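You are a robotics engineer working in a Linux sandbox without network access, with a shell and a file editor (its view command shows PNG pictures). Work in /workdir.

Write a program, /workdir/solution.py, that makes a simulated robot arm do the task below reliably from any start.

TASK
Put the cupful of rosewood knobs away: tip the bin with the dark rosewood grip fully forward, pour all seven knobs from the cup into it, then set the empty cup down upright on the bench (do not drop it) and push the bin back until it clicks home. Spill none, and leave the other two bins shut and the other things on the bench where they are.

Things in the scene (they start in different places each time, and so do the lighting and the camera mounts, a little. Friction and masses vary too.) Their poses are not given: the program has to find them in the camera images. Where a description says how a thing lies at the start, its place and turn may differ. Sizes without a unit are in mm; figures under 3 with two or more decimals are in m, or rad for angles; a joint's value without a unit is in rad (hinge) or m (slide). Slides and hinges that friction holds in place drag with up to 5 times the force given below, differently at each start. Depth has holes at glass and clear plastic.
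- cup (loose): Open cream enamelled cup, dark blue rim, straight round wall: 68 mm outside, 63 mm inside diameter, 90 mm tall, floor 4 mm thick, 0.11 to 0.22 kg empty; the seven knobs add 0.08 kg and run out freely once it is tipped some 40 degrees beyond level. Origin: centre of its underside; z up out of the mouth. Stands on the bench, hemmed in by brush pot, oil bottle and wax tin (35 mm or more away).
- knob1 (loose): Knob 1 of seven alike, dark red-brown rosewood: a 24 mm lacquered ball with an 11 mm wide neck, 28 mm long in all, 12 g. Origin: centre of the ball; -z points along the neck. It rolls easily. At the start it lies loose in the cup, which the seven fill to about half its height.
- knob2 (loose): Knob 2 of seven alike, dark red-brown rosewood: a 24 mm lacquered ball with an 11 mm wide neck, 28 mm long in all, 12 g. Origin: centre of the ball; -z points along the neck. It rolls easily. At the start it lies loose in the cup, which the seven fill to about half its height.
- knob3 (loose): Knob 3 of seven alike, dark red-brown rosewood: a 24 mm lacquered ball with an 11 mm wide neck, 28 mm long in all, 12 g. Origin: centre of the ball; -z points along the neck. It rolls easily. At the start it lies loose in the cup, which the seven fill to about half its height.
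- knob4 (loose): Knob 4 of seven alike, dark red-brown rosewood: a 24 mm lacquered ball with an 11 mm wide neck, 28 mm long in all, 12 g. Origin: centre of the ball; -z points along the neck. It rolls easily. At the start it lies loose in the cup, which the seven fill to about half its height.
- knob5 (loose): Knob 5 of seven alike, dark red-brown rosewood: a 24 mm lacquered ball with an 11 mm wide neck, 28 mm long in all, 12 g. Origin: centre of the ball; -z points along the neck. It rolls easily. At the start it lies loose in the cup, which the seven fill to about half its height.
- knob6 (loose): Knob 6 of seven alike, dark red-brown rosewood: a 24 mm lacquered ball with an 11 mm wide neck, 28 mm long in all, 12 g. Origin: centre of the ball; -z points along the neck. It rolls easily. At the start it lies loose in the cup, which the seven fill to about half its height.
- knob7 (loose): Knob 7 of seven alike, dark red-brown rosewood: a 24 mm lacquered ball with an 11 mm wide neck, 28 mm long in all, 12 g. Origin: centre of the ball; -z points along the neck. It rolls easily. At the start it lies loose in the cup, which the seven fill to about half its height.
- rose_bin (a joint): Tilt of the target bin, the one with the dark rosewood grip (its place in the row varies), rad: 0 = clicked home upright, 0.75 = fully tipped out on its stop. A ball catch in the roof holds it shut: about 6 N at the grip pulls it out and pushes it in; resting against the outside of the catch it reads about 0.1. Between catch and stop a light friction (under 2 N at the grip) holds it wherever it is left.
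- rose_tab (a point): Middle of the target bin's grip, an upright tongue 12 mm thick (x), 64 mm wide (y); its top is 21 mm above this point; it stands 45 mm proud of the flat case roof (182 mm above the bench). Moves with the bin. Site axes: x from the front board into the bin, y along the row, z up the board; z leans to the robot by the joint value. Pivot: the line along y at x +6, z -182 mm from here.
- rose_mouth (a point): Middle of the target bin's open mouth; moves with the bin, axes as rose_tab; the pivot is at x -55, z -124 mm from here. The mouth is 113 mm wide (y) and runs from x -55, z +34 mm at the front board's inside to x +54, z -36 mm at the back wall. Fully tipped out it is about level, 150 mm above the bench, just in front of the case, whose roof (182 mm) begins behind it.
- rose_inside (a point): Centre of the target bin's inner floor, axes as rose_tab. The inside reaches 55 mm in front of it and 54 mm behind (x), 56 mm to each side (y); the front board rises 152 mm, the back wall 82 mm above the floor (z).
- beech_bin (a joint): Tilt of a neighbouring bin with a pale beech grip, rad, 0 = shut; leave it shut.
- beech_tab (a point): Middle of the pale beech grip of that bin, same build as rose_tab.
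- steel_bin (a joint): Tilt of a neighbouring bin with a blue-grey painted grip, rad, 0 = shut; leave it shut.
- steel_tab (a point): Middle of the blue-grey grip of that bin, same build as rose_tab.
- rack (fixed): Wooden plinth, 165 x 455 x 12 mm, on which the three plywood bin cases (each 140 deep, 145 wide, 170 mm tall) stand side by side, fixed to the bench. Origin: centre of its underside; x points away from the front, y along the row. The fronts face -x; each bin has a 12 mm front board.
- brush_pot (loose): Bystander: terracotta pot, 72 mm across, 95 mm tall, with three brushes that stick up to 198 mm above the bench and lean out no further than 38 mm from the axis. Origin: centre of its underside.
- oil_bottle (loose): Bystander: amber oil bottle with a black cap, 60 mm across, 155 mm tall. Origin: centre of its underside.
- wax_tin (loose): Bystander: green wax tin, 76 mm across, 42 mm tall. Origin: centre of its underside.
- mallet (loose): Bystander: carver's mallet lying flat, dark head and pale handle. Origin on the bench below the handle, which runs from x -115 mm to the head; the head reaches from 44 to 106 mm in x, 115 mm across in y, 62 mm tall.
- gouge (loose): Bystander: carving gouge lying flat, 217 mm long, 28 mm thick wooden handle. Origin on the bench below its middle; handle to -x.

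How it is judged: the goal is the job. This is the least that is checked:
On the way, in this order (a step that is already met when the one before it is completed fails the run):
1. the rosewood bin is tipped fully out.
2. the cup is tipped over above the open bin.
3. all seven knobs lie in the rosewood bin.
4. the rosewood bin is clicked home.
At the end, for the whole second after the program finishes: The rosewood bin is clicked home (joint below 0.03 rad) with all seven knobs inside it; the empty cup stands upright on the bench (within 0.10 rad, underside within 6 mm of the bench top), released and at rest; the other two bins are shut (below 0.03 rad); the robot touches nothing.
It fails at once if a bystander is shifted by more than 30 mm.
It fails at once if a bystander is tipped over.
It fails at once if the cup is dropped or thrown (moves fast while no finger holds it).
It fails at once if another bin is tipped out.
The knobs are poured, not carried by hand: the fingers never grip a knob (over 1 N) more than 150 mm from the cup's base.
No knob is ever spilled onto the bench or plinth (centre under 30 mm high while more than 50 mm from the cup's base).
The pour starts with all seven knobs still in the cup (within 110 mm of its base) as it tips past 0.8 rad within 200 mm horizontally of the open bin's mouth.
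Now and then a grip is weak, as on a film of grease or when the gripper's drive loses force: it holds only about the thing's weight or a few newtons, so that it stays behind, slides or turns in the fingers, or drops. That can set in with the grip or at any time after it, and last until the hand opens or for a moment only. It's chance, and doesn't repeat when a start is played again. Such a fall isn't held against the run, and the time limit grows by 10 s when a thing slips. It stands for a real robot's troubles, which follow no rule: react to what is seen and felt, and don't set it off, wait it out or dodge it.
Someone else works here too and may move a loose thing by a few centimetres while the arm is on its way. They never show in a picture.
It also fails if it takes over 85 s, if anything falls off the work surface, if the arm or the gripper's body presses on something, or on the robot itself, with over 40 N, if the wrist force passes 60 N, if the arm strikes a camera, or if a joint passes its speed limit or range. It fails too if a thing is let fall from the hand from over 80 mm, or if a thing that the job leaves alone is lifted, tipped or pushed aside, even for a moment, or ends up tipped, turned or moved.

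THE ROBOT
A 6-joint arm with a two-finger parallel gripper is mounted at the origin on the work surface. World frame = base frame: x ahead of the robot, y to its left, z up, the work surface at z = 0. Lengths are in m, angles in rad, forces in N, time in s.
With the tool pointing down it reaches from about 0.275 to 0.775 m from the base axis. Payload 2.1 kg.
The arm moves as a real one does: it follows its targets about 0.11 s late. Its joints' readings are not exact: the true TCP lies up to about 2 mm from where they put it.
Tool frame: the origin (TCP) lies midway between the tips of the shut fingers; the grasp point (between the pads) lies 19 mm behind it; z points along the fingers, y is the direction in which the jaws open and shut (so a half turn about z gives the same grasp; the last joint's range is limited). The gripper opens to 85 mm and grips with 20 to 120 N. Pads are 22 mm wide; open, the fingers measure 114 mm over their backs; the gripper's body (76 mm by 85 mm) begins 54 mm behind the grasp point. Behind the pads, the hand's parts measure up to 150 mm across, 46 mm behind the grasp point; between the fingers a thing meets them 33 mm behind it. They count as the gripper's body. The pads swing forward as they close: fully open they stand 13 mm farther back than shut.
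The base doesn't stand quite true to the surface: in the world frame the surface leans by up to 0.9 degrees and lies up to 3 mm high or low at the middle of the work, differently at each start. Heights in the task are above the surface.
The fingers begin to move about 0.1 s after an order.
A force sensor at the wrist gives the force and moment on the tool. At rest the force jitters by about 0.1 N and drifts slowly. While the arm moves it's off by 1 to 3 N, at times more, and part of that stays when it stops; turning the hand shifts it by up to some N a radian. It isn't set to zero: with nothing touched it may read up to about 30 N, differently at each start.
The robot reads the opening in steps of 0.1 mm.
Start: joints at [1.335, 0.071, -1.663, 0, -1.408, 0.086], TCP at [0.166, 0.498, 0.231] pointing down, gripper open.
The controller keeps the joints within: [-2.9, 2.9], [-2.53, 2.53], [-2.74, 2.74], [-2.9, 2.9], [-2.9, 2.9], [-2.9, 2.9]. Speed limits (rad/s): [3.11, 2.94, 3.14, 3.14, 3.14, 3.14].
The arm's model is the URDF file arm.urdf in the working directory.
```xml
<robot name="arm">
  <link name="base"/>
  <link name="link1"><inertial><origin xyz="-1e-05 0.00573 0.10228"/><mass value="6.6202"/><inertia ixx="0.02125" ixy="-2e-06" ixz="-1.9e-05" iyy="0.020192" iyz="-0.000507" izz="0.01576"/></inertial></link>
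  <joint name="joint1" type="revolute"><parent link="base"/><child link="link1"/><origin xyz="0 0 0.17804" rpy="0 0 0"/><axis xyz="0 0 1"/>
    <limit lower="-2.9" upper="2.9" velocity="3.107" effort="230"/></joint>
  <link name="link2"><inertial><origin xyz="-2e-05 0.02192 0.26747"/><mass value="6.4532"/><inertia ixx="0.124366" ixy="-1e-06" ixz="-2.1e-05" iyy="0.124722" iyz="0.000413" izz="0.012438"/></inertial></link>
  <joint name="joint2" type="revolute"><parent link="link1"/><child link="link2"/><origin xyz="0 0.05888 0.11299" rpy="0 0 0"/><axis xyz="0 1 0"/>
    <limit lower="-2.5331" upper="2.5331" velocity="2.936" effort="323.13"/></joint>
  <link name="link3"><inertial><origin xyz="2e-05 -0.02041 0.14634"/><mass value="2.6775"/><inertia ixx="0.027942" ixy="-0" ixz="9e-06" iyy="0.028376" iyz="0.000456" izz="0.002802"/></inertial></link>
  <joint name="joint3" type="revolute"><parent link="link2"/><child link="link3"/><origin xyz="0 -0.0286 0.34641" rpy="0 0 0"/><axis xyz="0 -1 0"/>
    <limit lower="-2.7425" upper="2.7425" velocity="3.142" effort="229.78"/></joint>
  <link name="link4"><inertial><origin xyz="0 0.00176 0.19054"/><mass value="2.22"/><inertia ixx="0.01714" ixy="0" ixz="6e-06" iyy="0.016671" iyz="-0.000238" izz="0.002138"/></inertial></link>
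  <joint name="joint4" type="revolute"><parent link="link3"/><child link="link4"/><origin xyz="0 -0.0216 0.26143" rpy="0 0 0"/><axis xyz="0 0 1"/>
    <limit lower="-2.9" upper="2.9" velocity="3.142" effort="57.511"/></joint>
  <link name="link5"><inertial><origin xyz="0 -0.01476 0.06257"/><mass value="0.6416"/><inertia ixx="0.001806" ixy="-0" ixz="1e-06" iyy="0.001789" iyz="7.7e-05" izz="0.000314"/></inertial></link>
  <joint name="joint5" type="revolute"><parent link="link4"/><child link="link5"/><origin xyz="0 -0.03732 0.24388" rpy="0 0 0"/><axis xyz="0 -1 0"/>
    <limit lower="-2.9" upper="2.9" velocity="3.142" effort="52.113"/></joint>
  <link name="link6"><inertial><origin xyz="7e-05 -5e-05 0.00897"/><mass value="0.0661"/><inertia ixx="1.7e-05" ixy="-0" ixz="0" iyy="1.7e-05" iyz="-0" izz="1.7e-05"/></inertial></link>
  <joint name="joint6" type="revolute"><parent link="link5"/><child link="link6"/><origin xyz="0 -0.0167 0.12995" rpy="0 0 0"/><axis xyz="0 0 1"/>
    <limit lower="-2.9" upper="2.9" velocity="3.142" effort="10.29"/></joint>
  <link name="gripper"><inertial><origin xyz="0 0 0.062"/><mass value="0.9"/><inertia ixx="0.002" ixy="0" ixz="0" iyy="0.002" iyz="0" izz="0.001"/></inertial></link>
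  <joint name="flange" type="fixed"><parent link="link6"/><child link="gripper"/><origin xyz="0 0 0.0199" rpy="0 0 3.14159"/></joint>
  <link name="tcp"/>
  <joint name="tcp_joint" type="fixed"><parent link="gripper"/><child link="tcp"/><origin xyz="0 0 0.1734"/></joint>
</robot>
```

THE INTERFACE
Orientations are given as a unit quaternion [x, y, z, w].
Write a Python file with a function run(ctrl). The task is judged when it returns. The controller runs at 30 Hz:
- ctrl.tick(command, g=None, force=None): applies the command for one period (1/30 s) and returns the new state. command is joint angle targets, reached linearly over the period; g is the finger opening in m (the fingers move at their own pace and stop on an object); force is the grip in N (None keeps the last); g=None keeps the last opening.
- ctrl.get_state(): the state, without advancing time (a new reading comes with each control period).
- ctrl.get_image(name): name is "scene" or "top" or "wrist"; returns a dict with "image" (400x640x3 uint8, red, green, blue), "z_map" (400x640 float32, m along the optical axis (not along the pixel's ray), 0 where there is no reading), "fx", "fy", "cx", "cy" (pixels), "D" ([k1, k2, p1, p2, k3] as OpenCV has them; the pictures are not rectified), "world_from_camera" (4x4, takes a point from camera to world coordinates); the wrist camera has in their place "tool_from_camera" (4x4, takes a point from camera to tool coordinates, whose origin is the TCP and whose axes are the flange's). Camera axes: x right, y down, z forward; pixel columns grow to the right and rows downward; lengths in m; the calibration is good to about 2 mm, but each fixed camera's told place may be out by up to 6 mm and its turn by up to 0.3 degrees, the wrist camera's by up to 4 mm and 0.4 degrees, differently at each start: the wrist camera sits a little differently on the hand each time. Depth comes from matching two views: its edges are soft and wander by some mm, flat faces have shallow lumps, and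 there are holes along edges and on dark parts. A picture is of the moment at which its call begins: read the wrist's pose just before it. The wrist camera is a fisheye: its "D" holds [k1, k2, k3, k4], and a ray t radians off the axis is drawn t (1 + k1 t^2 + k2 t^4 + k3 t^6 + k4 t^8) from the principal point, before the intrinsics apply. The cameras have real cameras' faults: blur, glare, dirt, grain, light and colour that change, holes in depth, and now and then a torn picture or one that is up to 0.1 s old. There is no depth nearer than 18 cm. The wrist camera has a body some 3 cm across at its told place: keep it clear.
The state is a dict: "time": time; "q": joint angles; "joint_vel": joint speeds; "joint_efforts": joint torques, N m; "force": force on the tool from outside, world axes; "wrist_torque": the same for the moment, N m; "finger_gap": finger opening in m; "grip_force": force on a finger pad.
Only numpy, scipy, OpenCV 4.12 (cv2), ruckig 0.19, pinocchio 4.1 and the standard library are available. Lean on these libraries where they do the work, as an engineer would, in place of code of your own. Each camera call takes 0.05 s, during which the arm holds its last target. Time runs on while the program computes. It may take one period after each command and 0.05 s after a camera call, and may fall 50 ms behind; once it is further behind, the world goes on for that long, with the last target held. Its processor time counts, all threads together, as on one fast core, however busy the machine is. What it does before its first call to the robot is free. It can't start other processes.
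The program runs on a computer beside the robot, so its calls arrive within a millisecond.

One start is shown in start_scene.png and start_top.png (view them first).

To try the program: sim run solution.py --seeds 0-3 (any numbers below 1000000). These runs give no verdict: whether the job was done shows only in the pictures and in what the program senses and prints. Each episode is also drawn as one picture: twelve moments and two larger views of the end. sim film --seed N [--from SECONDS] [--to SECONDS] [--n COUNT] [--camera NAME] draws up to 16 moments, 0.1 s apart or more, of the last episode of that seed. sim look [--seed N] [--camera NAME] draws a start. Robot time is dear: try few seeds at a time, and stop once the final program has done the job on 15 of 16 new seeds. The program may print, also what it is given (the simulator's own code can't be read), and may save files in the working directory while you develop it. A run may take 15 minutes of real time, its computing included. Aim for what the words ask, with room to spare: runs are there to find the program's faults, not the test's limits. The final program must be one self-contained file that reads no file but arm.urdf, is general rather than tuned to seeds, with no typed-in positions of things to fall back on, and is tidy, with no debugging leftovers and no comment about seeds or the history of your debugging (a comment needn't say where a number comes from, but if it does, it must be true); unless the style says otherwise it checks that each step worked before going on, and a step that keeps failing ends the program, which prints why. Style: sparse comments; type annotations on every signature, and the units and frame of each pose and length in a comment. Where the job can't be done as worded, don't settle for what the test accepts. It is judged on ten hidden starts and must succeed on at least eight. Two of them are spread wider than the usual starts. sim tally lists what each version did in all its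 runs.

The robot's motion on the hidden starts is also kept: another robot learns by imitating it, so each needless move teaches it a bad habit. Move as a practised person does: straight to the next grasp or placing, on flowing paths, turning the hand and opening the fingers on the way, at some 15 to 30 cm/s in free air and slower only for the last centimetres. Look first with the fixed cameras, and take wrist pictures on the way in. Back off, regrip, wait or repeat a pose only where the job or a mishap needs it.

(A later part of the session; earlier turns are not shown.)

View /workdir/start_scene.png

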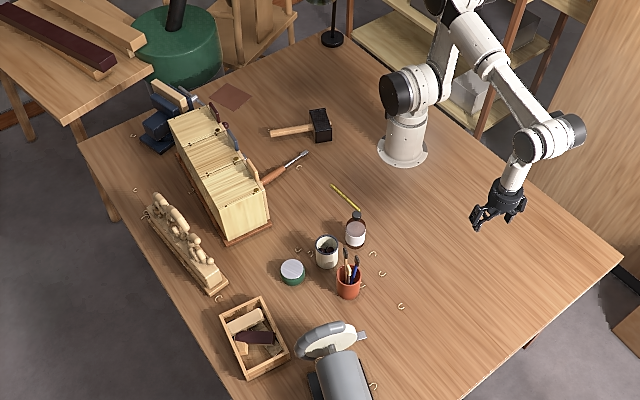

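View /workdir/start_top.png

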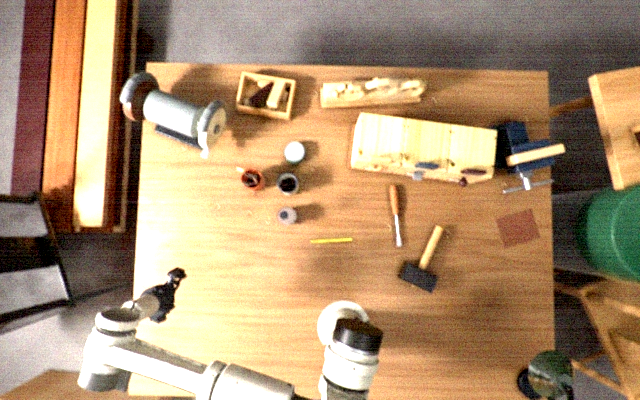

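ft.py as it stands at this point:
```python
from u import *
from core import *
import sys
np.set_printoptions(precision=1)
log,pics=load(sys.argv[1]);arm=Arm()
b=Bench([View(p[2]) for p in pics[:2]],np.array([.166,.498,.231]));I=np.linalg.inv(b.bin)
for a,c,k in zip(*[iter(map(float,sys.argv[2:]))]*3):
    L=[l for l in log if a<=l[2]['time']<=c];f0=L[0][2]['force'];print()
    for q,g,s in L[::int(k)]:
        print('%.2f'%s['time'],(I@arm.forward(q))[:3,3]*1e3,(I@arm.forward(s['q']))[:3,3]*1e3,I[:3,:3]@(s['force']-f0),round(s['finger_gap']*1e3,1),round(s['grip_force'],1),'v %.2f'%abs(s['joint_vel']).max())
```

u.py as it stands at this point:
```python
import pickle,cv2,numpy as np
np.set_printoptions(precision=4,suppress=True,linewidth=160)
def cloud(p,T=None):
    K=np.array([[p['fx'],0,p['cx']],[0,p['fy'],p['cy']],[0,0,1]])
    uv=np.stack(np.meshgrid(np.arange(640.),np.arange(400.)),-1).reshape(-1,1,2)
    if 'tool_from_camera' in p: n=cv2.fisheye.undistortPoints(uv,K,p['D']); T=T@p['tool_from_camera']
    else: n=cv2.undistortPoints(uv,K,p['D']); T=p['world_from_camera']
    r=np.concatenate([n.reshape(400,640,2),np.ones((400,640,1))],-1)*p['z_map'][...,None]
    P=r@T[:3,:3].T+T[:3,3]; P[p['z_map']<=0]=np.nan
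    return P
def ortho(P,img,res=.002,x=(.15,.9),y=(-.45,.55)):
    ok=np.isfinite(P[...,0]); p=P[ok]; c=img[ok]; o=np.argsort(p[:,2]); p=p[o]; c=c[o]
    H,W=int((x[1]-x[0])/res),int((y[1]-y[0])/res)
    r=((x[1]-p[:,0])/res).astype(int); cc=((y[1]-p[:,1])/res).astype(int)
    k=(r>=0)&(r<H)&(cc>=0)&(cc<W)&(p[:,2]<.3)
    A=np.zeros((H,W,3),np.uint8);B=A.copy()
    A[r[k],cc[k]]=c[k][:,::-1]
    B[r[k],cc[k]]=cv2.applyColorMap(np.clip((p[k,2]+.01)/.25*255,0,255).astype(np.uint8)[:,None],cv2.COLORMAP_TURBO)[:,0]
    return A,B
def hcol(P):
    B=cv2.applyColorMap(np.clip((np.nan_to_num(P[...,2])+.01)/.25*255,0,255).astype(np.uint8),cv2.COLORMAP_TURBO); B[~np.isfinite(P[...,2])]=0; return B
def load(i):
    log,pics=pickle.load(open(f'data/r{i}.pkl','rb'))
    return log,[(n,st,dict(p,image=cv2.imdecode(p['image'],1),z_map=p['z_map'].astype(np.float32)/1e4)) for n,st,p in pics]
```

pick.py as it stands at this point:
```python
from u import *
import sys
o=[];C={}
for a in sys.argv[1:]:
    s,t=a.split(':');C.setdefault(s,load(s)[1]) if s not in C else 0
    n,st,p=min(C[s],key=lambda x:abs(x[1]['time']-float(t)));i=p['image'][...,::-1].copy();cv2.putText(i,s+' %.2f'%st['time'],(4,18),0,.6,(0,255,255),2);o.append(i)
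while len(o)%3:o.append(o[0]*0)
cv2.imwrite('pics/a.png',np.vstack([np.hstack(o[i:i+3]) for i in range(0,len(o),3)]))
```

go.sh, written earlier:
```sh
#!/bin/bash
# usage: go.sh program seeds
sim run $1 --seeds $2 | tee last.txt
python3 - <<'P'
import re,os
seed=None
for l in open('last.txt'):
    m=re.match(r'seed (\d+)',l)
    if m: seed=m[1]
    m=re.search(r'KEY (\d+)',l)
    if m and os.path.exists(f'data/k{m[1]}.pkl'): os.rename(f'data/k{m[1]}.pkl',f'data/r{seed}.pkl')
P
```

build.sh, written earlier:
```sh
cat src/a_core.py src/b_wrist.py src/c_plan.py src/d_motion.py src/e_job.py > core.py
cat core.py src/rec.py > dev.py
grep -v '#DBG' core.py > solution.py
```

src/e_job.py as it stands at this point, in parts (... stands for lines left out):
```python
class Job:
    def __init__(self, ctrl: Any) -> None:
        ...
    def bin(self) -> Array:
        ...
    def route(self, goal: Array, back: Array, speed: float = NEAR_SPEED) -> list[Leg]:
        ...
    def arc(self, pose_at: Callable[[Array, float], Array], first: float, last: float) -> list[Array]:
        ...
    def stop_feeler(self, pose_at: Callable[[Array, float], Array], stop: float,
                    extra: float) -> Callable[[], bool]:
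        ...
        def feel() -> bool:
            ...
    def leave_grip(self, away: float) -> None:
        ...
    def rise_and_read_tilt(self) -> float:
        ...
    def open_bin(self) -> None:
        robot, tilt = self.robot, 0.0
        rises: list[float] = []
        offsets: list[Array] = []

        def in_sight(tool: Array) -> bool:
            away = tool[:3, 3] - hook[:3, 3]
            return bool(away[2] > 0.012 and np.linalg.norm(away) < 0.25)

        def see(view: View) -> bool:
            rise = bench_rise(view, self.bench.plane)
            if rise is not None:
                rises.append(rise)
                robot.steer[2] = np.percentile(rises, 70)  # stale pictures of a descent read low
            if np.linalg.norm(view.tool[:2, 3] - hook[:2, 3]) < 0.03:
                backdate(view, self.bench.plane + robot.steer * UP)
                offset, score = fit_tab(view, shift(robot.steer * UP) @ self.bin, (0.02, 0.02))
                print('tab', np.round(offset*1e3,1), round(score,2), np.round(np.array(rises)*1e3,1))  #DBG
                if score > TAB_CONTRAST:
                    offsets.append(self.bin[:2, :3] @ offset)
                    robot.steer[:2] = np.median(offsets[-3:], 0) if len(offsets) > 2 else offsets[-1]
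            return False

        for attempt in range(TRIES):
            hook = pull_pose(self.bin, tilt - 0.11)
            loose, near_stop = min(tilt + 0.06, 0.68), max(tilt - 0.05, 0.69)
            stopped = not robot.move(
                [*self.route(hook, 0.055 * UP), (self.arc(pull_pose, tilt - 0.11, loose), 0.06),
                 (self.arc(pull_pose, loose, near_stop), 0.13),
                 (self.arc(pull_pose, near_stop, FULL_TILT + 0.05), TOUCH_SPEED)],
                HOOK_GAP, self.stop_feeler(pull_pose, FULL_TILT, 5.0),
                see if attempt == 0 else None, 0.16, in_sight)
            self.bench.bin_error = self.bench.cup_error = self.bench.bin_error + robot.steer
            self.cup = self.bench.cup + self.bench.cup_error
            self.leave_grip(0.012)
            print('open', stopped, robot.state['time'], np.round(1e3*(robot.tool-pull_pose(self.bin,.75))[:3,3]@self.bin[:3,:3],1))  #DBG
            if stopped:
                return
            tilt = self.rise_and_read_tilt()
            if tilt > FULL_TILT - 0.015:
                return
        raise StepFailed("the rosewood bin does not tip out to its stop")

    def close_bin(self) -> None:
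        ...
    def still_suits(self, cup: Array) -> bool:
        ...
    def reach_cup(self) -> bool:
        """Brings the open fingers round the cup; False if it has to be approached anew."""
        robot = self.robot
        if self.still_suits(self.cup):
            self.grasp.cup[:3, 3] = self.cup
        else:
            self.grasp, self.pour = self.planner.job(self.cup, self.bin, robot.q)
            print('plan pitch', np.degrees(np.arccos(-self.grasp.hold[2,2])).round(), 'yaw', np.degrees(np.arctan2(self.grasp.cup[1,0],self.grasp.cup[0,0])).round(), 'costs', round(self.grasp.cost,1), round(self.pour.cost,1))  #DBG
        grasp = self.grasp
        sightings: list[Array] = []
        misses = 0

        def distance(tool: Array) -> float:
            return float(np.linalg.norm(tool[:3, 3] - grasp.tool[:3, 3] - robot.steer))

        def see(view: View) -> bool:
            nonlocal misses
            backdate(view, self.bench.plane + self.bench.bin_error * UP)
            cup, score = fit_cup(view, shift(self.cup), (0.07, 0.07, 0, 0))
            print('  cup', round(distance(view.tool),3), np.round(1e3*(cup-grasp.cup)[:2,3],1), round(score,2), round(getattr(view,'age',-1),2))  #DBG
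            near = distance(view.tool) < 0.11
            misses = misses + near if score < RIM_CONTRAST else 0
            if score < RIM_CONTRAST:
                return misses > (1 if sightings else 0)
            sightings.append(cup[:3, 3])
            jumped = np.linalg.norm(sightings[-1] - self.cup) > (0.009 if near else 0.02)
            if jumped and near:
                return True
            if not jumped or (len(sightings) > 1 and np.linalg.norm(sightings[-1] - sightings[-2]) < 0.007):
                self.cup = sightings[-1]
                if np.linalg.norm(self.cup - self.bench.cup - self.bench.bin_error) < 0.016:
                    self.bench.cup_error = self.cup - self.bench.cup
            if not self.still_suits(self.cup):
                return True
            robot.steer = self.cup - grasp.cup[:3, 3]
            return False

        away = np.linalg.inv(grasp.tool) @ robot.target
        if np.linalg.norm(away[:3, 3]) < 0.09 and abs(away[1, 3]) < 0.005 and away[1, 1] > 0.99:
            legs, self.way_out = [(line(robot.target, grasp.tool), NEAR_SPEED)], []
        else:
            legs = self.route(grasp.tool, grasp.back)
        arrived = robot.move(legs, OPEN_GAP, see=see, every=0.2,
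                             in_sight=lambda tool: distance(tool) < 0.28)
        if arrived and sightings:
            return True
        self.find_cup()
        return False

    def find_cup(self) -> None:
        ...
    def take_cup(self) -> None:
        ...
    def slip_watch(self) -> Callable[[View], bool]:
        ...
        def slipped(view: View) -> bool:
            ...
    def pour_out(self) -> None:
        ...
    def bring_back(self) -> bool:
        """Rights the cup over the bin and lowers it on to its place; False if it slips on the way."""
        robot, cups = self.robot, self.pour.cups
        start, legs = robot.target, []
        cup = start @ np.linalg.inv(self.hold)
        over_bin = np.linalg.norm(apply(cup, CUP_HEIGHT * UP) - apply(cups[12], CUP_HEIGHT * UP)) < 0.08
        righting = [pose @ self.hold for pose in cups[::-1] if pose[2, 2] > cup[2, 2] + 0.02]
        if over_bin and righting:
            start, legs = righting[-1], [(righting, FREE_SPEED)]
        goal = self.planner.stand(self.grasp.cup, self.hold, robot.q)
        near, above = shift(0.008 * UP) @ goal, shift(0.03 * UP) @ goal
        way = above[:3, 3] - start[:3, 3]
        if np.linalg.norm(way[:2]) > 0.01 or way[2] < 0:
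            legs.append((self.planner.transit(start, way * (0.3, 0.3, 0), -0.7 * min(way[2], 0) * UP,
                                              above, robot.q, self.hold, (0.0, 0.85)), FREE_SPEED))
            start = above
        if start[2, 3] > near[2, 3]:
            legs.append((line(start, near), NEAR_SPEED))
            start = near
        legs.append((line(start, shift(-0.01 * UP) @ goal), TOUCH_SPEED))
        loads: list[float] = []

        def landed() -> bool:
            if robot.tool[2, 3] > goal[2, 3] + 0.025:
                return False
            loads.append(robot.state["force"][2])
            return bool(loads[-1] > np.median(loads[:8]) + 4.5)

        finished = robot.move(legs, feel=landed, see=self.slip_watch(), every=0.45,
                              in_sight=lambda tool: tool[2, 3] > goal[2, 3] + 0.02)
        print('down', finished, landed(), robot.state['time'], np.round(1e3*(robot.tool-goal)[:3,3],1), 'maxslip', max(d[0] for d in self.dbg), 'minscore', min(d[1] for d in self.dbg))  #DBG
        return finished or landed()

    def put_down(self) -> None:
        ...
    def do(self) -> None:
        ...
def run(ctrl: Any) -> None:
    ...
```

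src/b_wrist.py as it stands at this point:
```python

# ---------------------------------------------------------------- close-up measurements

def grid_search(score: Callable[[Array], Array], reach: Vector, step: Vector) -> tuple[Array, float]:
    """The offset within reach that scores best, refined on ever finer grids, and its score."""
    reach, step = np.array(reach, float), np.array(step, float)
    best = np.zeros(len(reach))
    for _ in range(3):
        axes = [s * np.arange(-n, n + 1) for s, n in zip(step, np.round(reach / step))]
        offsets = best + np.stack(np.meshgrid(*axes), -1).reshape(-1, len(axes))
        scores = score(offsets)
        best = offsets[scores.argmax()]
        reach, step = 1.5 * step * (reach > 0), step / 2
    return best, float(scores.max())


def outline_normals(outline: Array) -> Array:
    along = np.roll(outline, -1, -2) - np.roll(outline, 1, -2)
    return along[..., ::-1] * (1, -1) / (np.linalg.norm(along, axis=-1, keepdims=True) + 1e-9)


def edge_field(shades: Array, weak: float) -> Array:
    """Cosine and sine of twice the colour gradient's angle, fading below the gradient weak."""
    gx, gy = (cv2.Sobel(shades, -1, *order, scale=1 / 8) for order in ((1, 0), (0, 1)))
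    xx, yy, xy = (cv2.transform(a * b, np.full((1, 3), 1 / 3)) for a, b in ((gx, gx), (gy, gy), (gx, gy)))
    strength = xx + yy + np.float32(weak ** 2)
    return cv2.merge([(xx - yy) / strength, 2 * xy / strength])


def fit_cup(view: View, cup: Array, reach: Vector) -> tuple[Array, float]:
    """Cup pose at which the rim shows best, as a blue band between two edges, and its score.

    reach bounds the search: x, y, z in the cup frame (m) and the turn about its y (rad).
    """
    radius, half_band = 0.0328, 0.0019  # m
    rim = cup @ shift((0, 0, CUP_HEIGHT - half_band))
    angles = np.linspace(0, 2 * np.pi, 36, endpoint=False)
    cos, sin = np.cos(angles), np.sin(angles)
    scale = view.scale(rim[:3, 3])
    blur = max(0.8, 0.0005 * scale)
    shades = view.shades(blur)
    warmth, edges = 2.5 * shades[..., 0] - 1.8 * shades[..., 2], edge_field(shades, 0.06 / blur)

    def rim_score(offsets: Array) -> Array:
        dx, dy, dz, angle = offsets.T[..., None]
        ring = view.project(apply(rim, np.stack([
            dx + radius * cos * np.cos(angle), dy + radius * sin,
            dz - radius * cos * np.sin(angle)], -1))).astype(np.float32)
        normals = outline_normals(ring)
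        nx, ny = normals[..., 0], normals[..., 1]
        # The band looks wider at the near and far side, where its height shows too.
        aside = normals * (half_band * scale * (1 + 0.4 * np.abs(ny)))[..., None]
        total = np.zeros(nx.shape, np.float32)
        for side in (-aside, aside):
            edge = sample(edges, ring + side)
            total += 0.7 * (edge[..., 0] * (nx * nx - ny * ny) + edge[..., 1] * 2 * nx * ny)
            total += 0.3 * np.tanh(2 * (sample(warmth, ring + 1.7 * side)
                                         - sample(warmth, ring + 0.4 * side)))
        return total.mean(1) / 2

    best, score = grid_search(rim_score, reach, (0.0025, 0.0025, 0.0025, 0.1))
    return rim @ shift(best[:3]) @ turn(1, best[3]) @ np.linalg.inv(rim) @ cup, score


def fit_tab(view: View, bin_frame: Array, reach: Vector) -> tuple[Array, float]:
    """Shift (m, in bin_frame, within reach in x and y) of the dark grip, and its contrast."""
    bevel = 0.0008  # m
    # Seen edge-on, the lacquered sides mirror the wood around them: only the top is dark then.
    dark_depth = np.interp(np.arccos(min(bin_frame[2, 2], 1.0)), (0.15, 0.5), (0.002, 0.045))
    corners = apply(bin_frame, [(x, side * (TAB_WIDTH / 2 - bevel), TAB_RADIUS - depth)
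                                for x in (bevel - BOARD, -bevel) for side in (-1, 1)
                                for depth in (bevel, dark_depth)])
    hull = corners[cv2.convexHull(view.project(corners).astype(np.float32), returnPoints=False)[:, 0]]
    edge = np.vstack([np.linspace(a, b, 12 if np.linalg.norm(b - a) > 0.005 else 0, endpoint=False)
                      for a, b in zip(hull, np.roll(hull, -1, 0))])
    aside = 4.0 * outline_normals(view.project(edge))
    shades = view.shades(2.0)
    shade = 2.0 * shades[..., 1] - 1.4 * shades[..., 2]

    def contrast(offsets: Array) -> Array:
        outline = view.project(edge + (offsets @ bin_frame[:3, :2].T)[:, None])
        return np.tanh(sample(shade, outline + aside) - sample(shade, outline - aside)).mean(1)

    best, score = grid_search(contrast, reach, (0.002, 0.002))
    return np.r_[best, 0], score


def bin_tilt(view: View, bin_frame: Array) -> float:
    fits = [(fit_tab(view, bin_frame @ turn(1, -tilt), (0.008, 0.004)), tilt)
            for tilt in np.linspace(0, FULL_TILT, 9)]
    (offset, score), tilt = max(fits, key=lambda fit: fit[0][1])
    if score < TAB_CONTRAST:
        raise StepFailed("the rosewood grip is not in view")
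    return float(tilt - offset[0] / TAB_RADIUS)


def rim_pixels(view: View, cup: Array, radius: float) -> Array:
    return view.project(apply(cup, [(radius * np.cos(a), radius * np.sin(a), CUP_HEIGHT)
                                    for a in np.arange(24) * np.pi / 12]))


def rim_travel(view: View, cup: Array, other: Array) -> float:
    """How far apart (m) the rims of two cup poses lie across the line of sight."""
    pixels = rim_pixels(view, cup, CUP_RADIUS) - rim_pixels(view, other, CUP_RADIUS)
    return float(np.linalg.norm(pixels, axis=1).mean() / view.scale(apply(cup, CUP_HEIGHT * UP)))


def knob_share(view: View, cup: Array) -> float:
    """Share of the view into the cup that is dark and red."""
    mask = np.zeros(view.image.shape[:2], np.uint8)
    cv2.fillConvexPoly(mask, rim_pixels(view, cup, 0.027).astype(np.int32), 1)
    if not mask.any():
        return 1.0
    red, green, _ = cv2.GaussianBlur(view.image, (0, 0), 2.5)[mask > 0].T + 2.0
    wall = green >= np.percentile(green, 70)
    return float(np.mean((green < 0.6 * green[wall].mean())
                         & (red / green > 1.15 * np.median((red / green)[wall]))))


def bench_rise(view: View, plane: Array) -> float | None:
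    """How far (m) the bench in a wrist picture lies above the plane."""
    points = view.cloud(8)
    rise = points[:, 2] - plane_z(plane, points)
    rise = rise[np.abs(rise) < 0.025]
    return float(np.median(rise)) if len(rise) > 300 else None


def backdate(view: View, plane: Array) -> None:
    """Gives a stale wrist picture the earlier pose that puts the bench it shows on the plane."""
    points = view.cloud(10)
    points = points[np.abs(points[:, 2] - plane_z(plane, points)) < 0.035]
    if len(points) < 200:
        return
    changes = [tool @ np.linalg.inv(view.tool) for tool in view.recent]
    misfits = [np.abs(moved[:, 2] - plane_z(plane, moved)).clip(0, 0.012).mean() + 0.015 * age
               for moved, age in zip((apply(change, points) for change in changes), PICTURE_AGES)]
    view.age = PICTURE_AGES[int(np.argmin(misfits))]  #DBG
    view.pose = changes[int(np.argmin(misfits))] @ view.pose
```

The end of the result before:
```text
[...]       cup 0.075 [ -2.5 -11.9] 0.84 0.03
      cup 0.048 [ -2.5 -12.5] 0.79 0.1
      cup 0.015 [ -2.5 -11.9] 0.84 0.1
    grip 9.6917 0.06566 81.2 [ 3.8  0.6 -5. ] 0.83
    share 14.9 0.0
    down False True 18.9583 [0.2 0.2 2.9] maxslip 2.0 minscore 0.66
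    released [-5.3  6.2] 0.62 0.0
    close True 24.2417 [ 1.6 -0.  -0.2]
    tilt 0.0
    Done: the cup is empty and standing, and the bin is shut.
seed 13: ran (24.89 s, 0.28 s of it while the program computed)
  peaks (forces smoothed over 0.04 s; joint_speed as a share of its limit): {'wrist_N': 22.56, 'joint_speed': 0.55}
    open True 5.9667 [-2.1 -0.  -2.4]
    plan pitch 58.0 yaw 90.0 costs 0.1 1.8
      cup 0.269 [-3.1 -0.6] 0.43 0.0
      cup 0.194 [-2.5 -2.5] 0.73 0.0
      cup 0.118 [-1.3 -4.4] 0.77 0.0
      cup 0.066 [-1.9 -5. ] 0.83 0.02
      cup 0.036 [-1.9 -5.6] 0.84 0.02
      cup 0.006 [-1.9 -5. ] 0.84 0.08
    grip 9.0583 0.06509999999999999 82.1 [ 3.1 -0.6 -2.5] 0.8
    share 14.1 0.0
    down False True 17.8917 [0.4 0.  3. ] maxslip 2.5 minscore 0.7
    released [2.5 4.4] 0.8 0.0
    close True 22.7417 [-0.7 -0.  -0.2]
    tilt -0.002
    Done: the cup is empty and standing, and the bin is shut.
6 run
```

```bash
cd /workdir; cat >> u.py <<'E'
def views(i):
    from core import Arm,View,Bench,PICTURE_AGES
    arm=Arm();log,pics=load(i);ts=np.array([l[2]['time'] for l in log]);Q=np.array([l[2]['q'] for l in log])
    b=Bench([View(p[2]) for p in pics[:2]],np.array([.166,.498,.231]))
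    return b,[(st,View(p,[arm.forward(np.array([np.interp(st['time']-a,ts,c) for c in Q.T])) for a in PICTURE_AGES])) for n,st,p in pics if n=='wrist']
E
python3 ft.py 11 17.1 18.3 2; cat > v.py <<'E'
from u import *
from core import *
np.set_printoptions(precision=1)
for i in (3,5,6,7,9,10,11,12,13):
    b,V=views(i);o=''
    for st,v in V:
        d=np.linalg.norm(v.pose[:3,3]-b.cup-.09*UP)
        if st['finger_gap']<.07 and st['time']>7:break
        if st['time']>6 and d<.3:
            r=bench_rise(v,b.plane);c,s=fit_cup(v,shift(b.cup+r*UP),(.03,.03,0,0));c2,s=fit_cup(v,c,(.01,.01,.012,0));o+=' d%.2f r%.1f z%.1f |'%(d,r*1e3,(c2-c)[2,3]*1e3)
    print(i,o)
for i,p in((11,58),(12,50),(7,58)):
    b,V=views(i);o=''
    for st,v in V:
        if st['finger_gap']<.07 and st['finger_gap']>.06 and st['time']>8:
            e=v.tool@np.linalg.inv(hold_pose(np.radians(p)));c,s=fit_cup(v,e,(.01,.005,.01,.2));D=np.linalg.inv(e)@c;o+=' %.1f:%.0f'%(st['time'],np.degrees(D[0,2]))
    print(i,o)
E
python3 v.py
```

```text

17.12 [-40.3 333.1  39.1] [-41.7 330.9  52.5] [0. 0. 0.] 65.5 36.3 v 0.28
17.19 [-40.3 333.1  33.4] [-41.2 332.1  43.6] [-0.  -0.3  0.3] 65.5 36.2 v 0.20
17.26 [-40.3 333.1  29.5] [-40.7 332.5  37.2] [-0.6 -0.2  0.4] 65.5 36.2 v 0.14
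17.32 [-40.3 333.1  27.2] [-40.3 332.7  32.8] [-0.2 -0.3  1.1] 65.5 36.2 v 0.09
17.39 [-40.3 333.1  25.5] [-40.1 332.8  29.8] [ 0.1 -0.3  0.8] 65.5 36.2 v 0.06
17.46 [-40.3 333.1  23.8] [-39.9 332.9  27.8] [-0.  -0.3  0.7] 65.5 36.2 v 0.05
17.52 [-40.3 333.1  22.2] [-39.8 333.   26. ] [ 0.7 -0.   1.1] 65.5 36.2 v 0.05
17.59 [-40.3 333.1  20.5] [-39.8 333.1  24.2] [-0.6  0.9  3.9] 65.5 36.2 v 0.05
17.66 [-40.3 333.1  18.8] [-39.9 333.1  22.5] [-0.6  0.2  3.2] 65.5 34.1 v 0.05
17.73 [-40.3 333.1  17.2] [-39.9 333.1  20.6] [-0.4  0.2  3.2] 65.5 31.8 v 0.05
17.79 [-40.3 333.1  15.5] [-40.  333.1  18.7] [0.  0.5 3.4] 65.5 29.6 v 0.05
17.86 [-40.3 333.1  14. ] [-40.1 333.1  16.8] [-0.5 -0.6  3.5] 65.5 27.9 v 0.05
17.93 [-40.3 333.1  12.9] [-40.2 333.1  15.2] [-0.4 -0.7  4.5] 65.4 31.2 v 0.04
17.99 [-40.3 333.1  12.4] [-40.2 333.1  13.8] [ 0.3 -1.2  4.2] 65.2 35.8 v 0.03
18.06 [-40.3 333.1  12.3] [-40.2 333.1  12.9] [ 0.2 -1.1  3.9] 65.2 36.2 v 0.02
18.12 [-40.3 333.1  12.3] [-40.2 333.   12.5] [ 0.1 -0.8  3.9] 65.2 36.3 v 0.01
18.19 [-40.2 333.   12.5] [-40.2 333.1  12.5] [ 0.4 -0.9  3.7] 65.2 36.3 v 0.00
18.26 [-40.2 333.   12.5] [-40.1 333.1  12.4] [ 0.3 -0.2  1.9] 68.7 0.0 v 0.01
3  d0.24 r-17.3 z-5.6 | d0.19 r-5.2 z-1.3 | d0.16 r-10.4 z-0.6 | d0.13 r-4.3 z0.0 |
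5  d0.26 r2.7 z-0.6 | d0.19 r3.0 z-0.6 | d0.17 r-0.5 z-0.6 | d0.14 r3.0 z0.6 |
6  d0.26 r-5.1 z-4.4 | d0.20 r3.7 z-0.6 | d0.17 r3.7 z0.0 | d0.14 r3.5 z0.0 |
7  d0.30 r-0.1 z0.0 | d0.24 r-0.5 z-0.6 | d0.19 r-0.4 z-0.6 | d0.16 r-0.2 z-1.9 | d0.13 r-3.4 z-0.6 |
9  d0.25 r-0.7 z-1.3 | d0.19 r-0.6 z-4.4 | d0.16 r-6.1 z-1.3 | d0.13 r-0.3 z-1.3 |
10  d0.30 r-4.4 z-5.6 | d0.25 r-5.3 z-0.6 | d0.19 r-6.1 z0.0 | d0.16 r-11.9 z0.6 | d0.13 r-9.6 z1.3 |
11  d0.25 r-6.1 z-2.5 | d0.19 r-9.5 z-1.9 | d0.17 r-9.0 z0.0 | d0.14 r-12.1 z-0.6 | d0.12 r-5.5 z0.0 |
12  d0.26 r6.3 z-0.6 | d0.20 r6.0 z-1.3 | d0.18 r0.4 z-0.6 | d0.15 r-0.3 z-0.6 |
13  d0.30 r-2.1 z-3.8 | d0.23 r-2.4 z-3.1 | d0.19 r-2.5 z-0.6 | d0.16 r-2.5 z-0.6 | d0.13 r-7.8 z-0.6 |
11  8.9:-0 9.4:-0 9.9:-0 10.3:0 10.7:-0 11.1:0 11.5:-0 11.9:-0 12.4:-0 12.8:0 13.2:-3 13.6:-3 13.8:-3 13.9:-3 14.4:-4 14.9:-4 15.5:-7 16.0:-7 16.5:-7 17.0:-4
12  9.7:1 10.2:1 10.6:1 11.0:1 11.5:0 11.9:-0 12.3:-0 12.7:1 13.1:3 13.5:3 14.0:3 14.4:3 14.8:0 14.9:-3 15.0:-3 15.5:-7 16.0:-7 16.5:-9 17.1:-4 17.6:-6 18.1:-7 18.6:-7
7  9.6:-0 10.1:-1 10.5:-0 10.9:0 11.4:-0 11.8:-0 12.2:-0 12.6:0 13.0:1 13.4:1 13.9:-1 14.3:-3 14.5:-3 14.8:-4 14.9:-6 15.4:-4 15.9:-6 16.4:-6 16.9:-6 17.4:-4 18.0:-6
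```

```bash
cd /workdir; cat > gf.py <<'E'
from u import *
import sys
for i in sys.argv[1:]:
    log,_=load(i);L=[l[2] for l in log if l[2]['time']>7 and .058<l[2]['finger_gap']<.07]
    print(i,' '.join('%.1f:%.0f/%.1f'%(s['time'],s['grip_force'],s['finger_gap']*1e3) for s in L[4::14]))
E
python3 gf.py 11 12 7 6 5 8 13; python3 pick.py 11:12.8 11:15.5 11:17 11:18.4 12:12.3 12:16.5
```

View /workdir/pics/a.png

```text
11 9.0:83/66.4 9.5:83/66.4 10.0:83/66.4 10.6:83/66.4 11.1:83/66.4 11.6:84/66.4 12.2:84/66.4 12.7:84/66.4 13.2:90/66.2 13.8:98/66.1 14.3:91/66.1 14.8:91/66.1 15.4:37/65.5 15.9:36/65.5 16.4:36/65.5 16.9:36/65.5 17.4:36/65.5 17.9:27/65.5
12 9.8:81/65.7 10.3:83/65.5 10.8:83/65.5 11.3:83/65.5 11.8:83/65.5 12.4:83/65.5 12.9:84/65.5 13.4:84/65.5 14.0:84/65.5 14.5:86/65.5 15.1:82/65.2 15.7:83/65.2 16.2:83/65.2 16.7:83/65.2 17.2:83/65.2 17.7:83/65.2 18.2:83/65.2 18.8:83/65.2
7 9.7:82/65.9 10.2:83/65.9 10.7:83/65.9 11.2:83/65.9 11.7:83/65.9 12.3:83/65.9 12.8:83/65.9 13.3:83/65.9 13.9:95/65.7 14.4:98/65.7 15.0:94/65.7 15.6:94/65.7 16.1:94/65.7 16.6:94/65.7 17.1:94/65.7 17.6:94/65.7 18.1:94/65.7 18.6:94/65.7
6 10.6:81/65.9 11.1:83/65.8 11.6:83/65.8 12.2:83/65.8 12.7:83/65.8 13.2:83/65.8 13.8:83/65.8 14.3:83/65.8 14.8:84/65.8 15.4:84/65.8 15.9:88/65.8 16.4:100/65.7 17.0:89/65.5 17.5:89/65.5 18.0:89/65.5 18.6:89/65.5 19.1:89/65.5 19.6:89/65.5 20.1:89/65.5 20.6:89/65.5 21.1:89/65.5 21.7:89/65.5
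5 10.0:83/65.7 10.5:83/65.7 11.1:83/65.7 11.6:83/65.7 12.1:86/65.1 12.7:86/65.1 13.2:86/65.1 13.7:86/65.1 14.2:86/65.1 14.8:86/65.1 15.3:95/65.0 15.9:95/65.0 16.4:94/65.0 16.9:94/65.0 17.4:94/65.0 17.9:94/65.0 18.4:94/65.0 19.0:94/65.0 19.5:94/65.0
8 9.5:83/66.6 10.0:83/66.6 10.6:84/66.6 11.1:84/66.6 11.6:84/66.6 12.2:84/66.6 12.7:84/66.6 13.2:84/66.6 13.7:84/66.6 14.3:100/66.5 14.9:100/66.5 15.4:100/66.5 15.9:100/66.5 16.4:100/66.5 16.9:100/66.5 17.5:100/66.5 18.0:100/66.5 18.5:100/66.5
13 9.1:82/65.1 9.7:83/65.1 10.2:83/65.1 10.7:83/65.1 11.2:83/65.1 11.8:83/65.1 12.3:83/65.1 12.8:83/65.1 13.3:89/65.0 13.9:93/64.8 14.5:92/64.8 15.0:92/64.8 15.5:92/64.8 16.0:92/64.8 16.5:92/64.8 17.0:92/64.8 17.6:92/64.8 18.0:0/68.3
```

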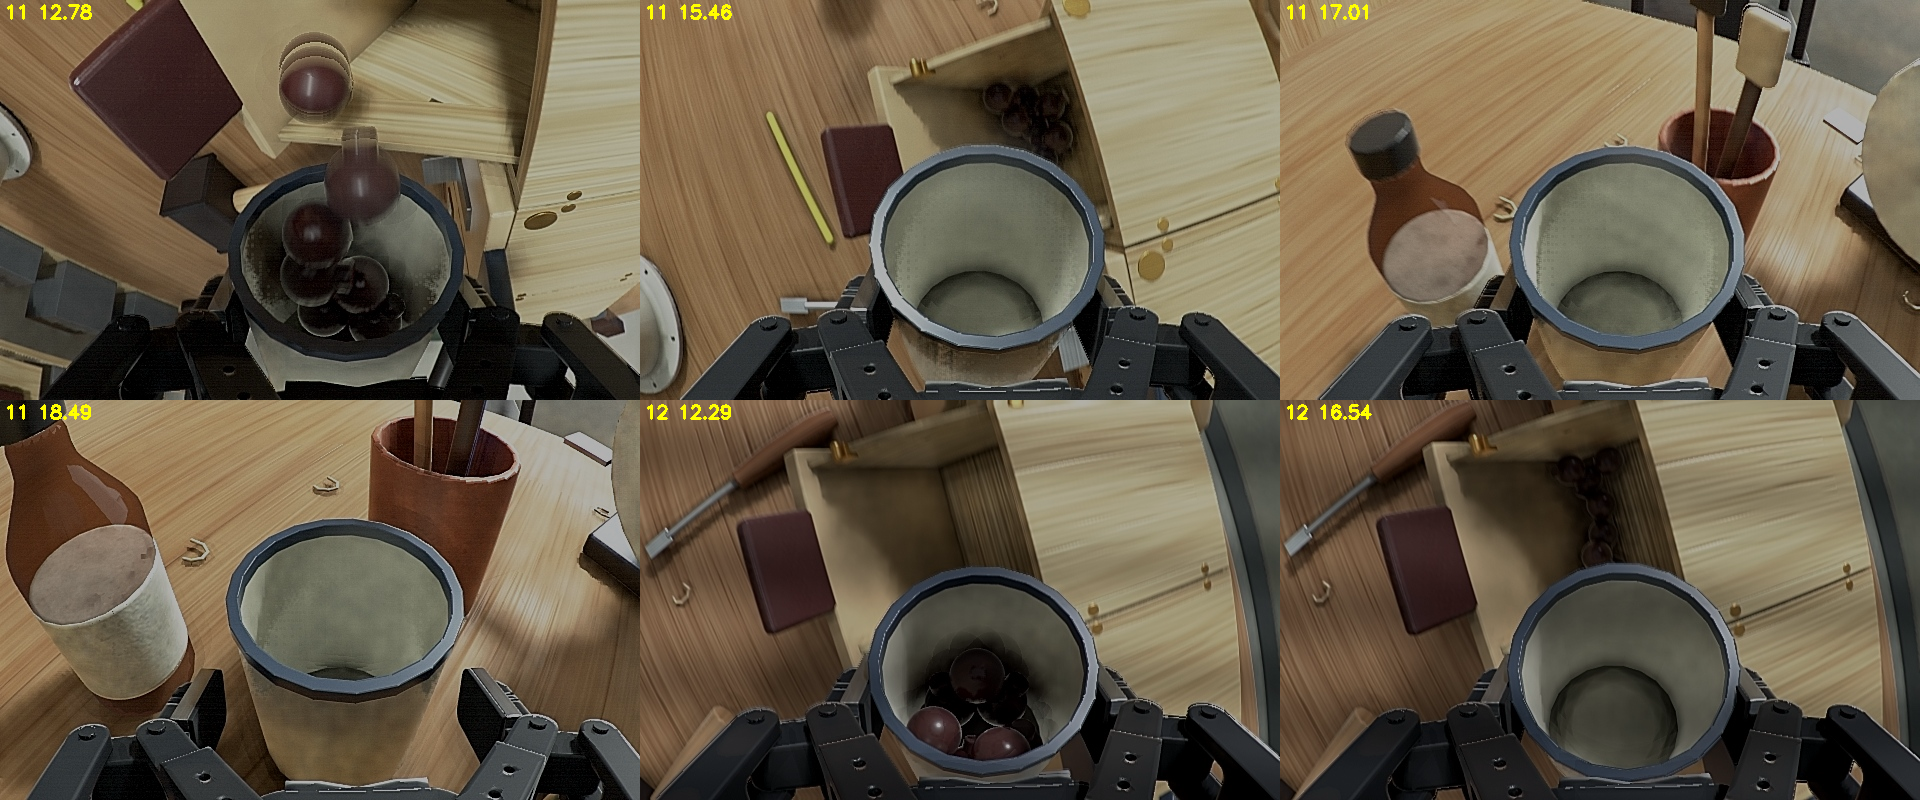

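```bash
cd /workdir; python3 - <<'E'
s=open('src/e_job.py').read()
s=s.replace('''            backdate(view, self.bench.plane + self.bench.bin_error * UP)
            cup, score = fit_cup(view, shift(self.cup), (0.07''','''            plane = self.bench.plane + gauge.update(view) * UP
            backdate(view, plane)
            self.cup = np.r_[self.cup[:2], plane_z(plane, self.cup)]
            cup, score = fit_cup(view, shift(self.cup), (0.07''')
s=s.replace("        misses = 0\n","        gauge, misses = BenchGauge(self.bench.plane, self.cup), 0\n")
s=s.replace('''            rise = bench_rise(view, self.bench.plane)
            if rise is not None:
                rises.append(rise)
                robot.steer[2] = np.percentile(rises, 70)  # stale pictures of a descent read low
''','''            robot.steer[2] = gauge.update(view)
''').replace("        rises: list[float] = []\n","        gauge = BenchGauge(self.bench.plane, self.bin[:3, 3] - PIVOT_HEIGHT * UP)\n").replace("np.array(rises)","np.array(gauge.rises)")
s=s.replace("round(getattr(view,'age',-1),2))","round(getattr(view,'age',-1),2), np.round(1e3*np.array(gauge.rises[-1:]),1))")
s=s.replace("shift(-0.01 * UP) @ goal","shift(-0.005 * UP) @ goal")
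s=s.replace('''            if robot.tool[2, 3] > goal[2, 3] + 0.025:
                return False
            loads.append(robot.state["force"][2])
            return bool(loads[-1] > np.median(loads[:8]) + 4.5)
''','''            nonlocal touched
            height = robot.tool[2, 3] - goal[2, 3]
            if height < 0.025:
                loads.append(robot.state["force"][2])
                touched = bool(loads[-1] > np.median(loads[-10:]) + (2.0 if height < 0.004 else 4.5))
            return touched
''').replace("        loads: list[float] = []\n","        loads: list[float] = []\n        touched = False\n").replace("finished, landed()","finished, touched").replace("finished or landed()","finished or touched")
open('src/e_job.py','w').write(s)
s=open('src/b_wrist.py').read()
a=s.index("def bench_rise");b=s.index("def backdate")
s=s[:a]+'''class BenchGauge:
    """How far (m) the bench round a place (m, world) lies above a plane, by the wrist camera."""

    def __init__(self, plane: Array, place: Array) -> None:
        self.plane, self.place = plane, place
        self.rises: list[float] = []

    def update(self, view: View) -> float:
        points = view.cloud(8)
        rise = points[:, 2] - plane_z(self.plane, points)
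        rise = rise[(np.abs(rise) < 0.025) & (np.linalg.norm(points - self.place, axis=1) < 0.3)]
        if len(rise) > 200:
            self.rises.append(float(np.median(rise)))
        if not self.rises:
            return float(self.place[2] - plane_z(self.plane, self.place))
        return float(np.percentile(self.rises, 80))  # stale pictures of a descent read low


'''+s[b:]
open('src/b_wrist.py','w').write(s)
E
sh build.sh; ./go.sh dev.py 11,14-18 | grep -v -E "^    tab|drawn|printed|KEY";python3 gf.py 11 14 15
```

```text
seed 11: ran (24.75 s, 0.33 s of it while the program computed)
  peaks (forces smoothed over 0.04 s; joint_speed as a share of its limit): {'wrist_N': 22.08, 'joint_speed': 0.45}
    open True 5.3583 [-1.4 -0.1 -1.5]
    plan pitch 58.0 yaw 126.0 costs -0.2 1.3
      cup 0.271 [ 1.2 15. ] 0.53 0.03 [-0.9]
      cup 0.215 [ 0.  -3.1] 0.67 0.0 [-3.2]
      cup 0.134 [ 0.  -5.6] 0.61 0.0 [-3.8]
      cup 0.073 [ 0.6 -4.4] 0.77 0.02 [-4.3]
      cup 0.051 [ 0.6 -3.8] 0.77 0.1 [-9.2]
      cup 0.019 [ 0.  -4.4] 0.81 0.02 [-3.4]
      cup 0.0 [-1.9 -4.4] 0.63 0.0 [-3.7]
    grip 8.9083 0.06649999999999999 82.7 [ 1.9 -0.  -3.1] 0.81
    share 13.8 0.0
    down False True 17.5083 [ 0.4 -0.   2.4] maxslip 2.3 minscore 0.62
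    released [-1.   2.4] 0.69 0.0
    close True 22.525 [ 0.9 -0.1 -0.1]
    tilt -0.005
    Done: the cup is empty and standing, and the bin is shut.
seed 14: ran (25.06 s, 0.29 s of it while the program computed)
  peaks (forces smoothed over 0.04 s; joint_speed as a share of its limit): {'wrist_N': 20.98, 'joint_speed': 0.46}
    open True 5.5583 [-1.7 -0.  -2. ]
    plan pitch 58.0 yaw 132.0 costs -0.1 1.2
      cup 0.271 [-2.5  0. ] 0.67 0.03 [2.4]
      cup 0.202 [ 0.  -6.2] 0.67 0.0 [1.4]
      cup 0.132 [2.5 0.6] 0.68 0.0 [1.]
      cup 0.078 [ 1.3 -8.1] 0.81 0.02 [0.8]
      cup 0.043 [ 1.9 -8.1] 0.81 0.02 [0.8]
      cup 0.012 [ 1.3 -6.9] 0.79 0.0 [0.9]
    grip 8.8917 0.06495999999999999 82.5 [ 1.3 -0.6 -1.2] 0.77
    share 13.9 0.0
    down False True 17.8583 [ 0.4 -0.1  0.7] maxslip 0.4 minscore 0.62
    released [0.  0.9] 0.76 0.0
    close True 22.9083 [ 0.3 -0.  -0.2]
    tilt -0.002
    Done: the cup is empty and standing, and the bin is shut.
seed 15: ran (26.58 s, 0.28 s of it while the program computed)
  peaks (forces smoothed over 0.04 s; joint_speed as a share of its limit): {'wrist_N': 23.68, 'joint_speed': 0.55}
    open True 5.7167 [ 0.1 -0.  -0.2]
    plan pitch 58.0 yaw 114.0 costs -0.4 1.9
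      cup 0.267 [ -0.6 -11.2] 0.79 0.0 [-1.6]
      cup 0.185 [-0.6 -7.5] 0.8 0.05 [-3.7]
      cup 0.119 [  1.3 -10.6] 0.78 0.05 [-7.1]
      cup 0.065 [  1.9 -13.7] 0.83 0.05 [-6.5]
      cup 0.034 [  1.9 -12.5] 0.8 0.02 [-4.]
      cup 0.006 [  1.3 -11.9] 0.83 0.0 [-3.9]
    grip 9.2833 0.06523999999999999 82.0 [1.3 4.4 0. ] 0.84
    share 14.7 0.0
    down False True 18.95 [0.3 0.1 2.6] maxslip 1.6 minscore 0.67
    released [-5.3  1.1] 0.86 0.0
    close True 24.4333 [ 4.6 -0.   0.2]
    tilt -0.002
    Done: the cup is empty and standing, and the bin is shut.
seed 16: ran (26.37 s, 0.33 s of it while the program computed)
  peaks (forces smoothed over 0.04 s; joint_speed as a share of its limit): {'wrist_N': 24.71, 'joint_speed': 0.48}
    open True 5.3833 [-0.9 -0.1 -1.2]
    plan pitch 58.0 yaw 132.0 costs -0.0 2.2
      cup 0.265 [0.6 6.2] 0.7 0.0 [1.]
      cup 0.201 [ 1.2 -2.5] 0.73 0.02 [-0.3]
      cup 0.128 [ 1.2 -8.7] 0.73 0.0 [-0.4]
      cup 0.072 [ 1.2 -9.4] 0.76 0.08 [-6.4]
      cup 0.046 [ 1.2 -8.7] 0.79 0.02 [-1.]
      cup 0.013 [ 0.6 -8.1] 0.72 0.08 [-6.4]
    grip 9.0833 0.06663999999999999 82.5 [ 1.3  1.3 -1.3] 0.79
    share 14.5 0.0
    down False True 18.7167 [ 0.5 -0.1  1.5] maxslip 2.6 minscore 0.67
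    released [-0.9  0. ] 0.78 0.0
    close True 24.1667 [ 1.7 -0.1  0. ]
    tilt 0.0
    Done: the cup is empty and standing, and the bin is shut.
seed 17: ran (23.65 s, 0.32 s of it while the program computed)
  peaks (forces smoothed over 0.04 s; joint_speed as a share of its limit): {'wrist_N': 26.75, 'joint_speed': 0.48}
    open True 5.3583 [-1.   0.  -1.3]
    plan pitch 50.0 yaw 138.0 costs 0.2 2.3
      cup 0.261 [ 25.  -60.6] 0.04 0.0 [3.1]
      cup 0.261 [ 25.  -56.9] 0.03 0.0 [4.5]
      cup 0.273 [ 30.  -43.8] 0.04 0.0 [3.3]
      cup 0.265 [-11.2 -27.5] 0.1 0.02 [6.6]
      cup 0.211 [-3.1 -5. ] 0.69 0.0 [4.]
      cup 0.146 [-2.5 -7.5] 0.72 0.0 [3.4]
      cup 0.085 [-1.3 -8.7] 0.82 0.02 [2.9]
      cup 0.054 [-0.6 -9.4] 0.85 0.07 [0.3]
      cup 0.021 [-1.3 -8.7] 0.84 0.02 [2.6]
      cup 0.001 [-1.9 -8.7] 0.72 0.0 [2.7]
    grip 8.55 0.06538 82.4 [ 2.5  1.9 -3.1] 0.78
    share 13.2 0.0
    down False True 16.6167 [0.4 0.  3.3] maxslip 3.1 minscore 0.59
    released [-5.   2.8] 0.77 0.0
    close True 21.5 [ 1.6 -0.1 -0.2]
    tilt -0.002
    Done: the cup is empty and standing, and the bin is shut.
seed 18: ran (25.65 s, 0.28 s of it while the program computed)
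  peaks (forces smoothed over 0.04 s; joint_speed as a share of its limit): {'wrist_N': 24.24, 'joint_speed': 0.5}
    open True 5.7083 [-2.7 -0.  -2.9]
    plan pitch 58.0 yaw 156.0 costs 0.4 1.9
      cup 0.27 [-10.6   4.4] 0.41 0.03 [8.3]
      cup 0.211 [  0.6 -11.9] 0.64 0.0 [4.3]
      cup 0.139 [  1.9 -15. ] 0.62 0.02 [3.3]
      cup 0.079 [  1.9 -10. ] 0.74 0.05 [-2.]
      cup 0.055 [  3.1 -10.6] 0.73 0.03 [2.4]
      cup 0.02 [  1.9 -10. ] 0.72 0.05 [-0.7]
      cup 0.001 [  1.9 -10. ] 0.56 0.05 [2.2]
    grip 9.15 0.06523999999999999 82.1 [ 3.1 -0.  -3.8] 0.69
    share 14.3 0.0
    down False True 18.2667 [ 0.4 -0.1  2.7] maxslip 1.7 minscore 0.62
    released [-2.5  0.4] 0.51 0.0
    close True 23.45 [ 0.6 -0.  -0.3]
    tilt -0.002
    Done: the cup is empty and standing, and the bin is shut.
6 run
11 9.0:83/66.5 9.5:83/66.5 10.0:83/66.5 10.5:83/66.5 11.1:84/66.5 11.6:84/66.5 12.1:84/66.5 12.7:84/66.5 13.2:90/66.2 13.7:94/66.1 14.3:89/66.1 14.8:89/66.1 15.3:89/66.1 15.9:89/66.1 16.4:89/66.1 16.9:89/66.1 17.4:89/66.1
14 9.0:82/65.0 9.5:83/65.0 10.0:83/65.0 10.5:83/65.0 11.0:83/65.0 11.6:83/65.0 12.1:83/65.0 12.6:84/65.0 13.2:88/64.8 13.7:95/64.7 14.3:95/64.7 14.8:95/64.7 15.3:95/64.7 15.8:95/64.7 16.4:95/64.7 16.9:95/64.7 17.4:95/64.7 17.9:96/64.7
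15 9.4:82/65.2 9.9:83/65.2 10.4:83/65.2 10.9:83/65.2 11.4:83/65.2 12.0:83/65.2 12.5:83/65.2 13.0:83/65.2 13.6:84/65.2 14.1:85/65.1 14.6:85/65.0 15.2:85/65.0 15.7:85/65.0 16.2:85/65.0 16.8:85/65.0 17.3:85/65.0 17.8:85/65.0 18.3:85/65.0 18.8:85/65.0
```

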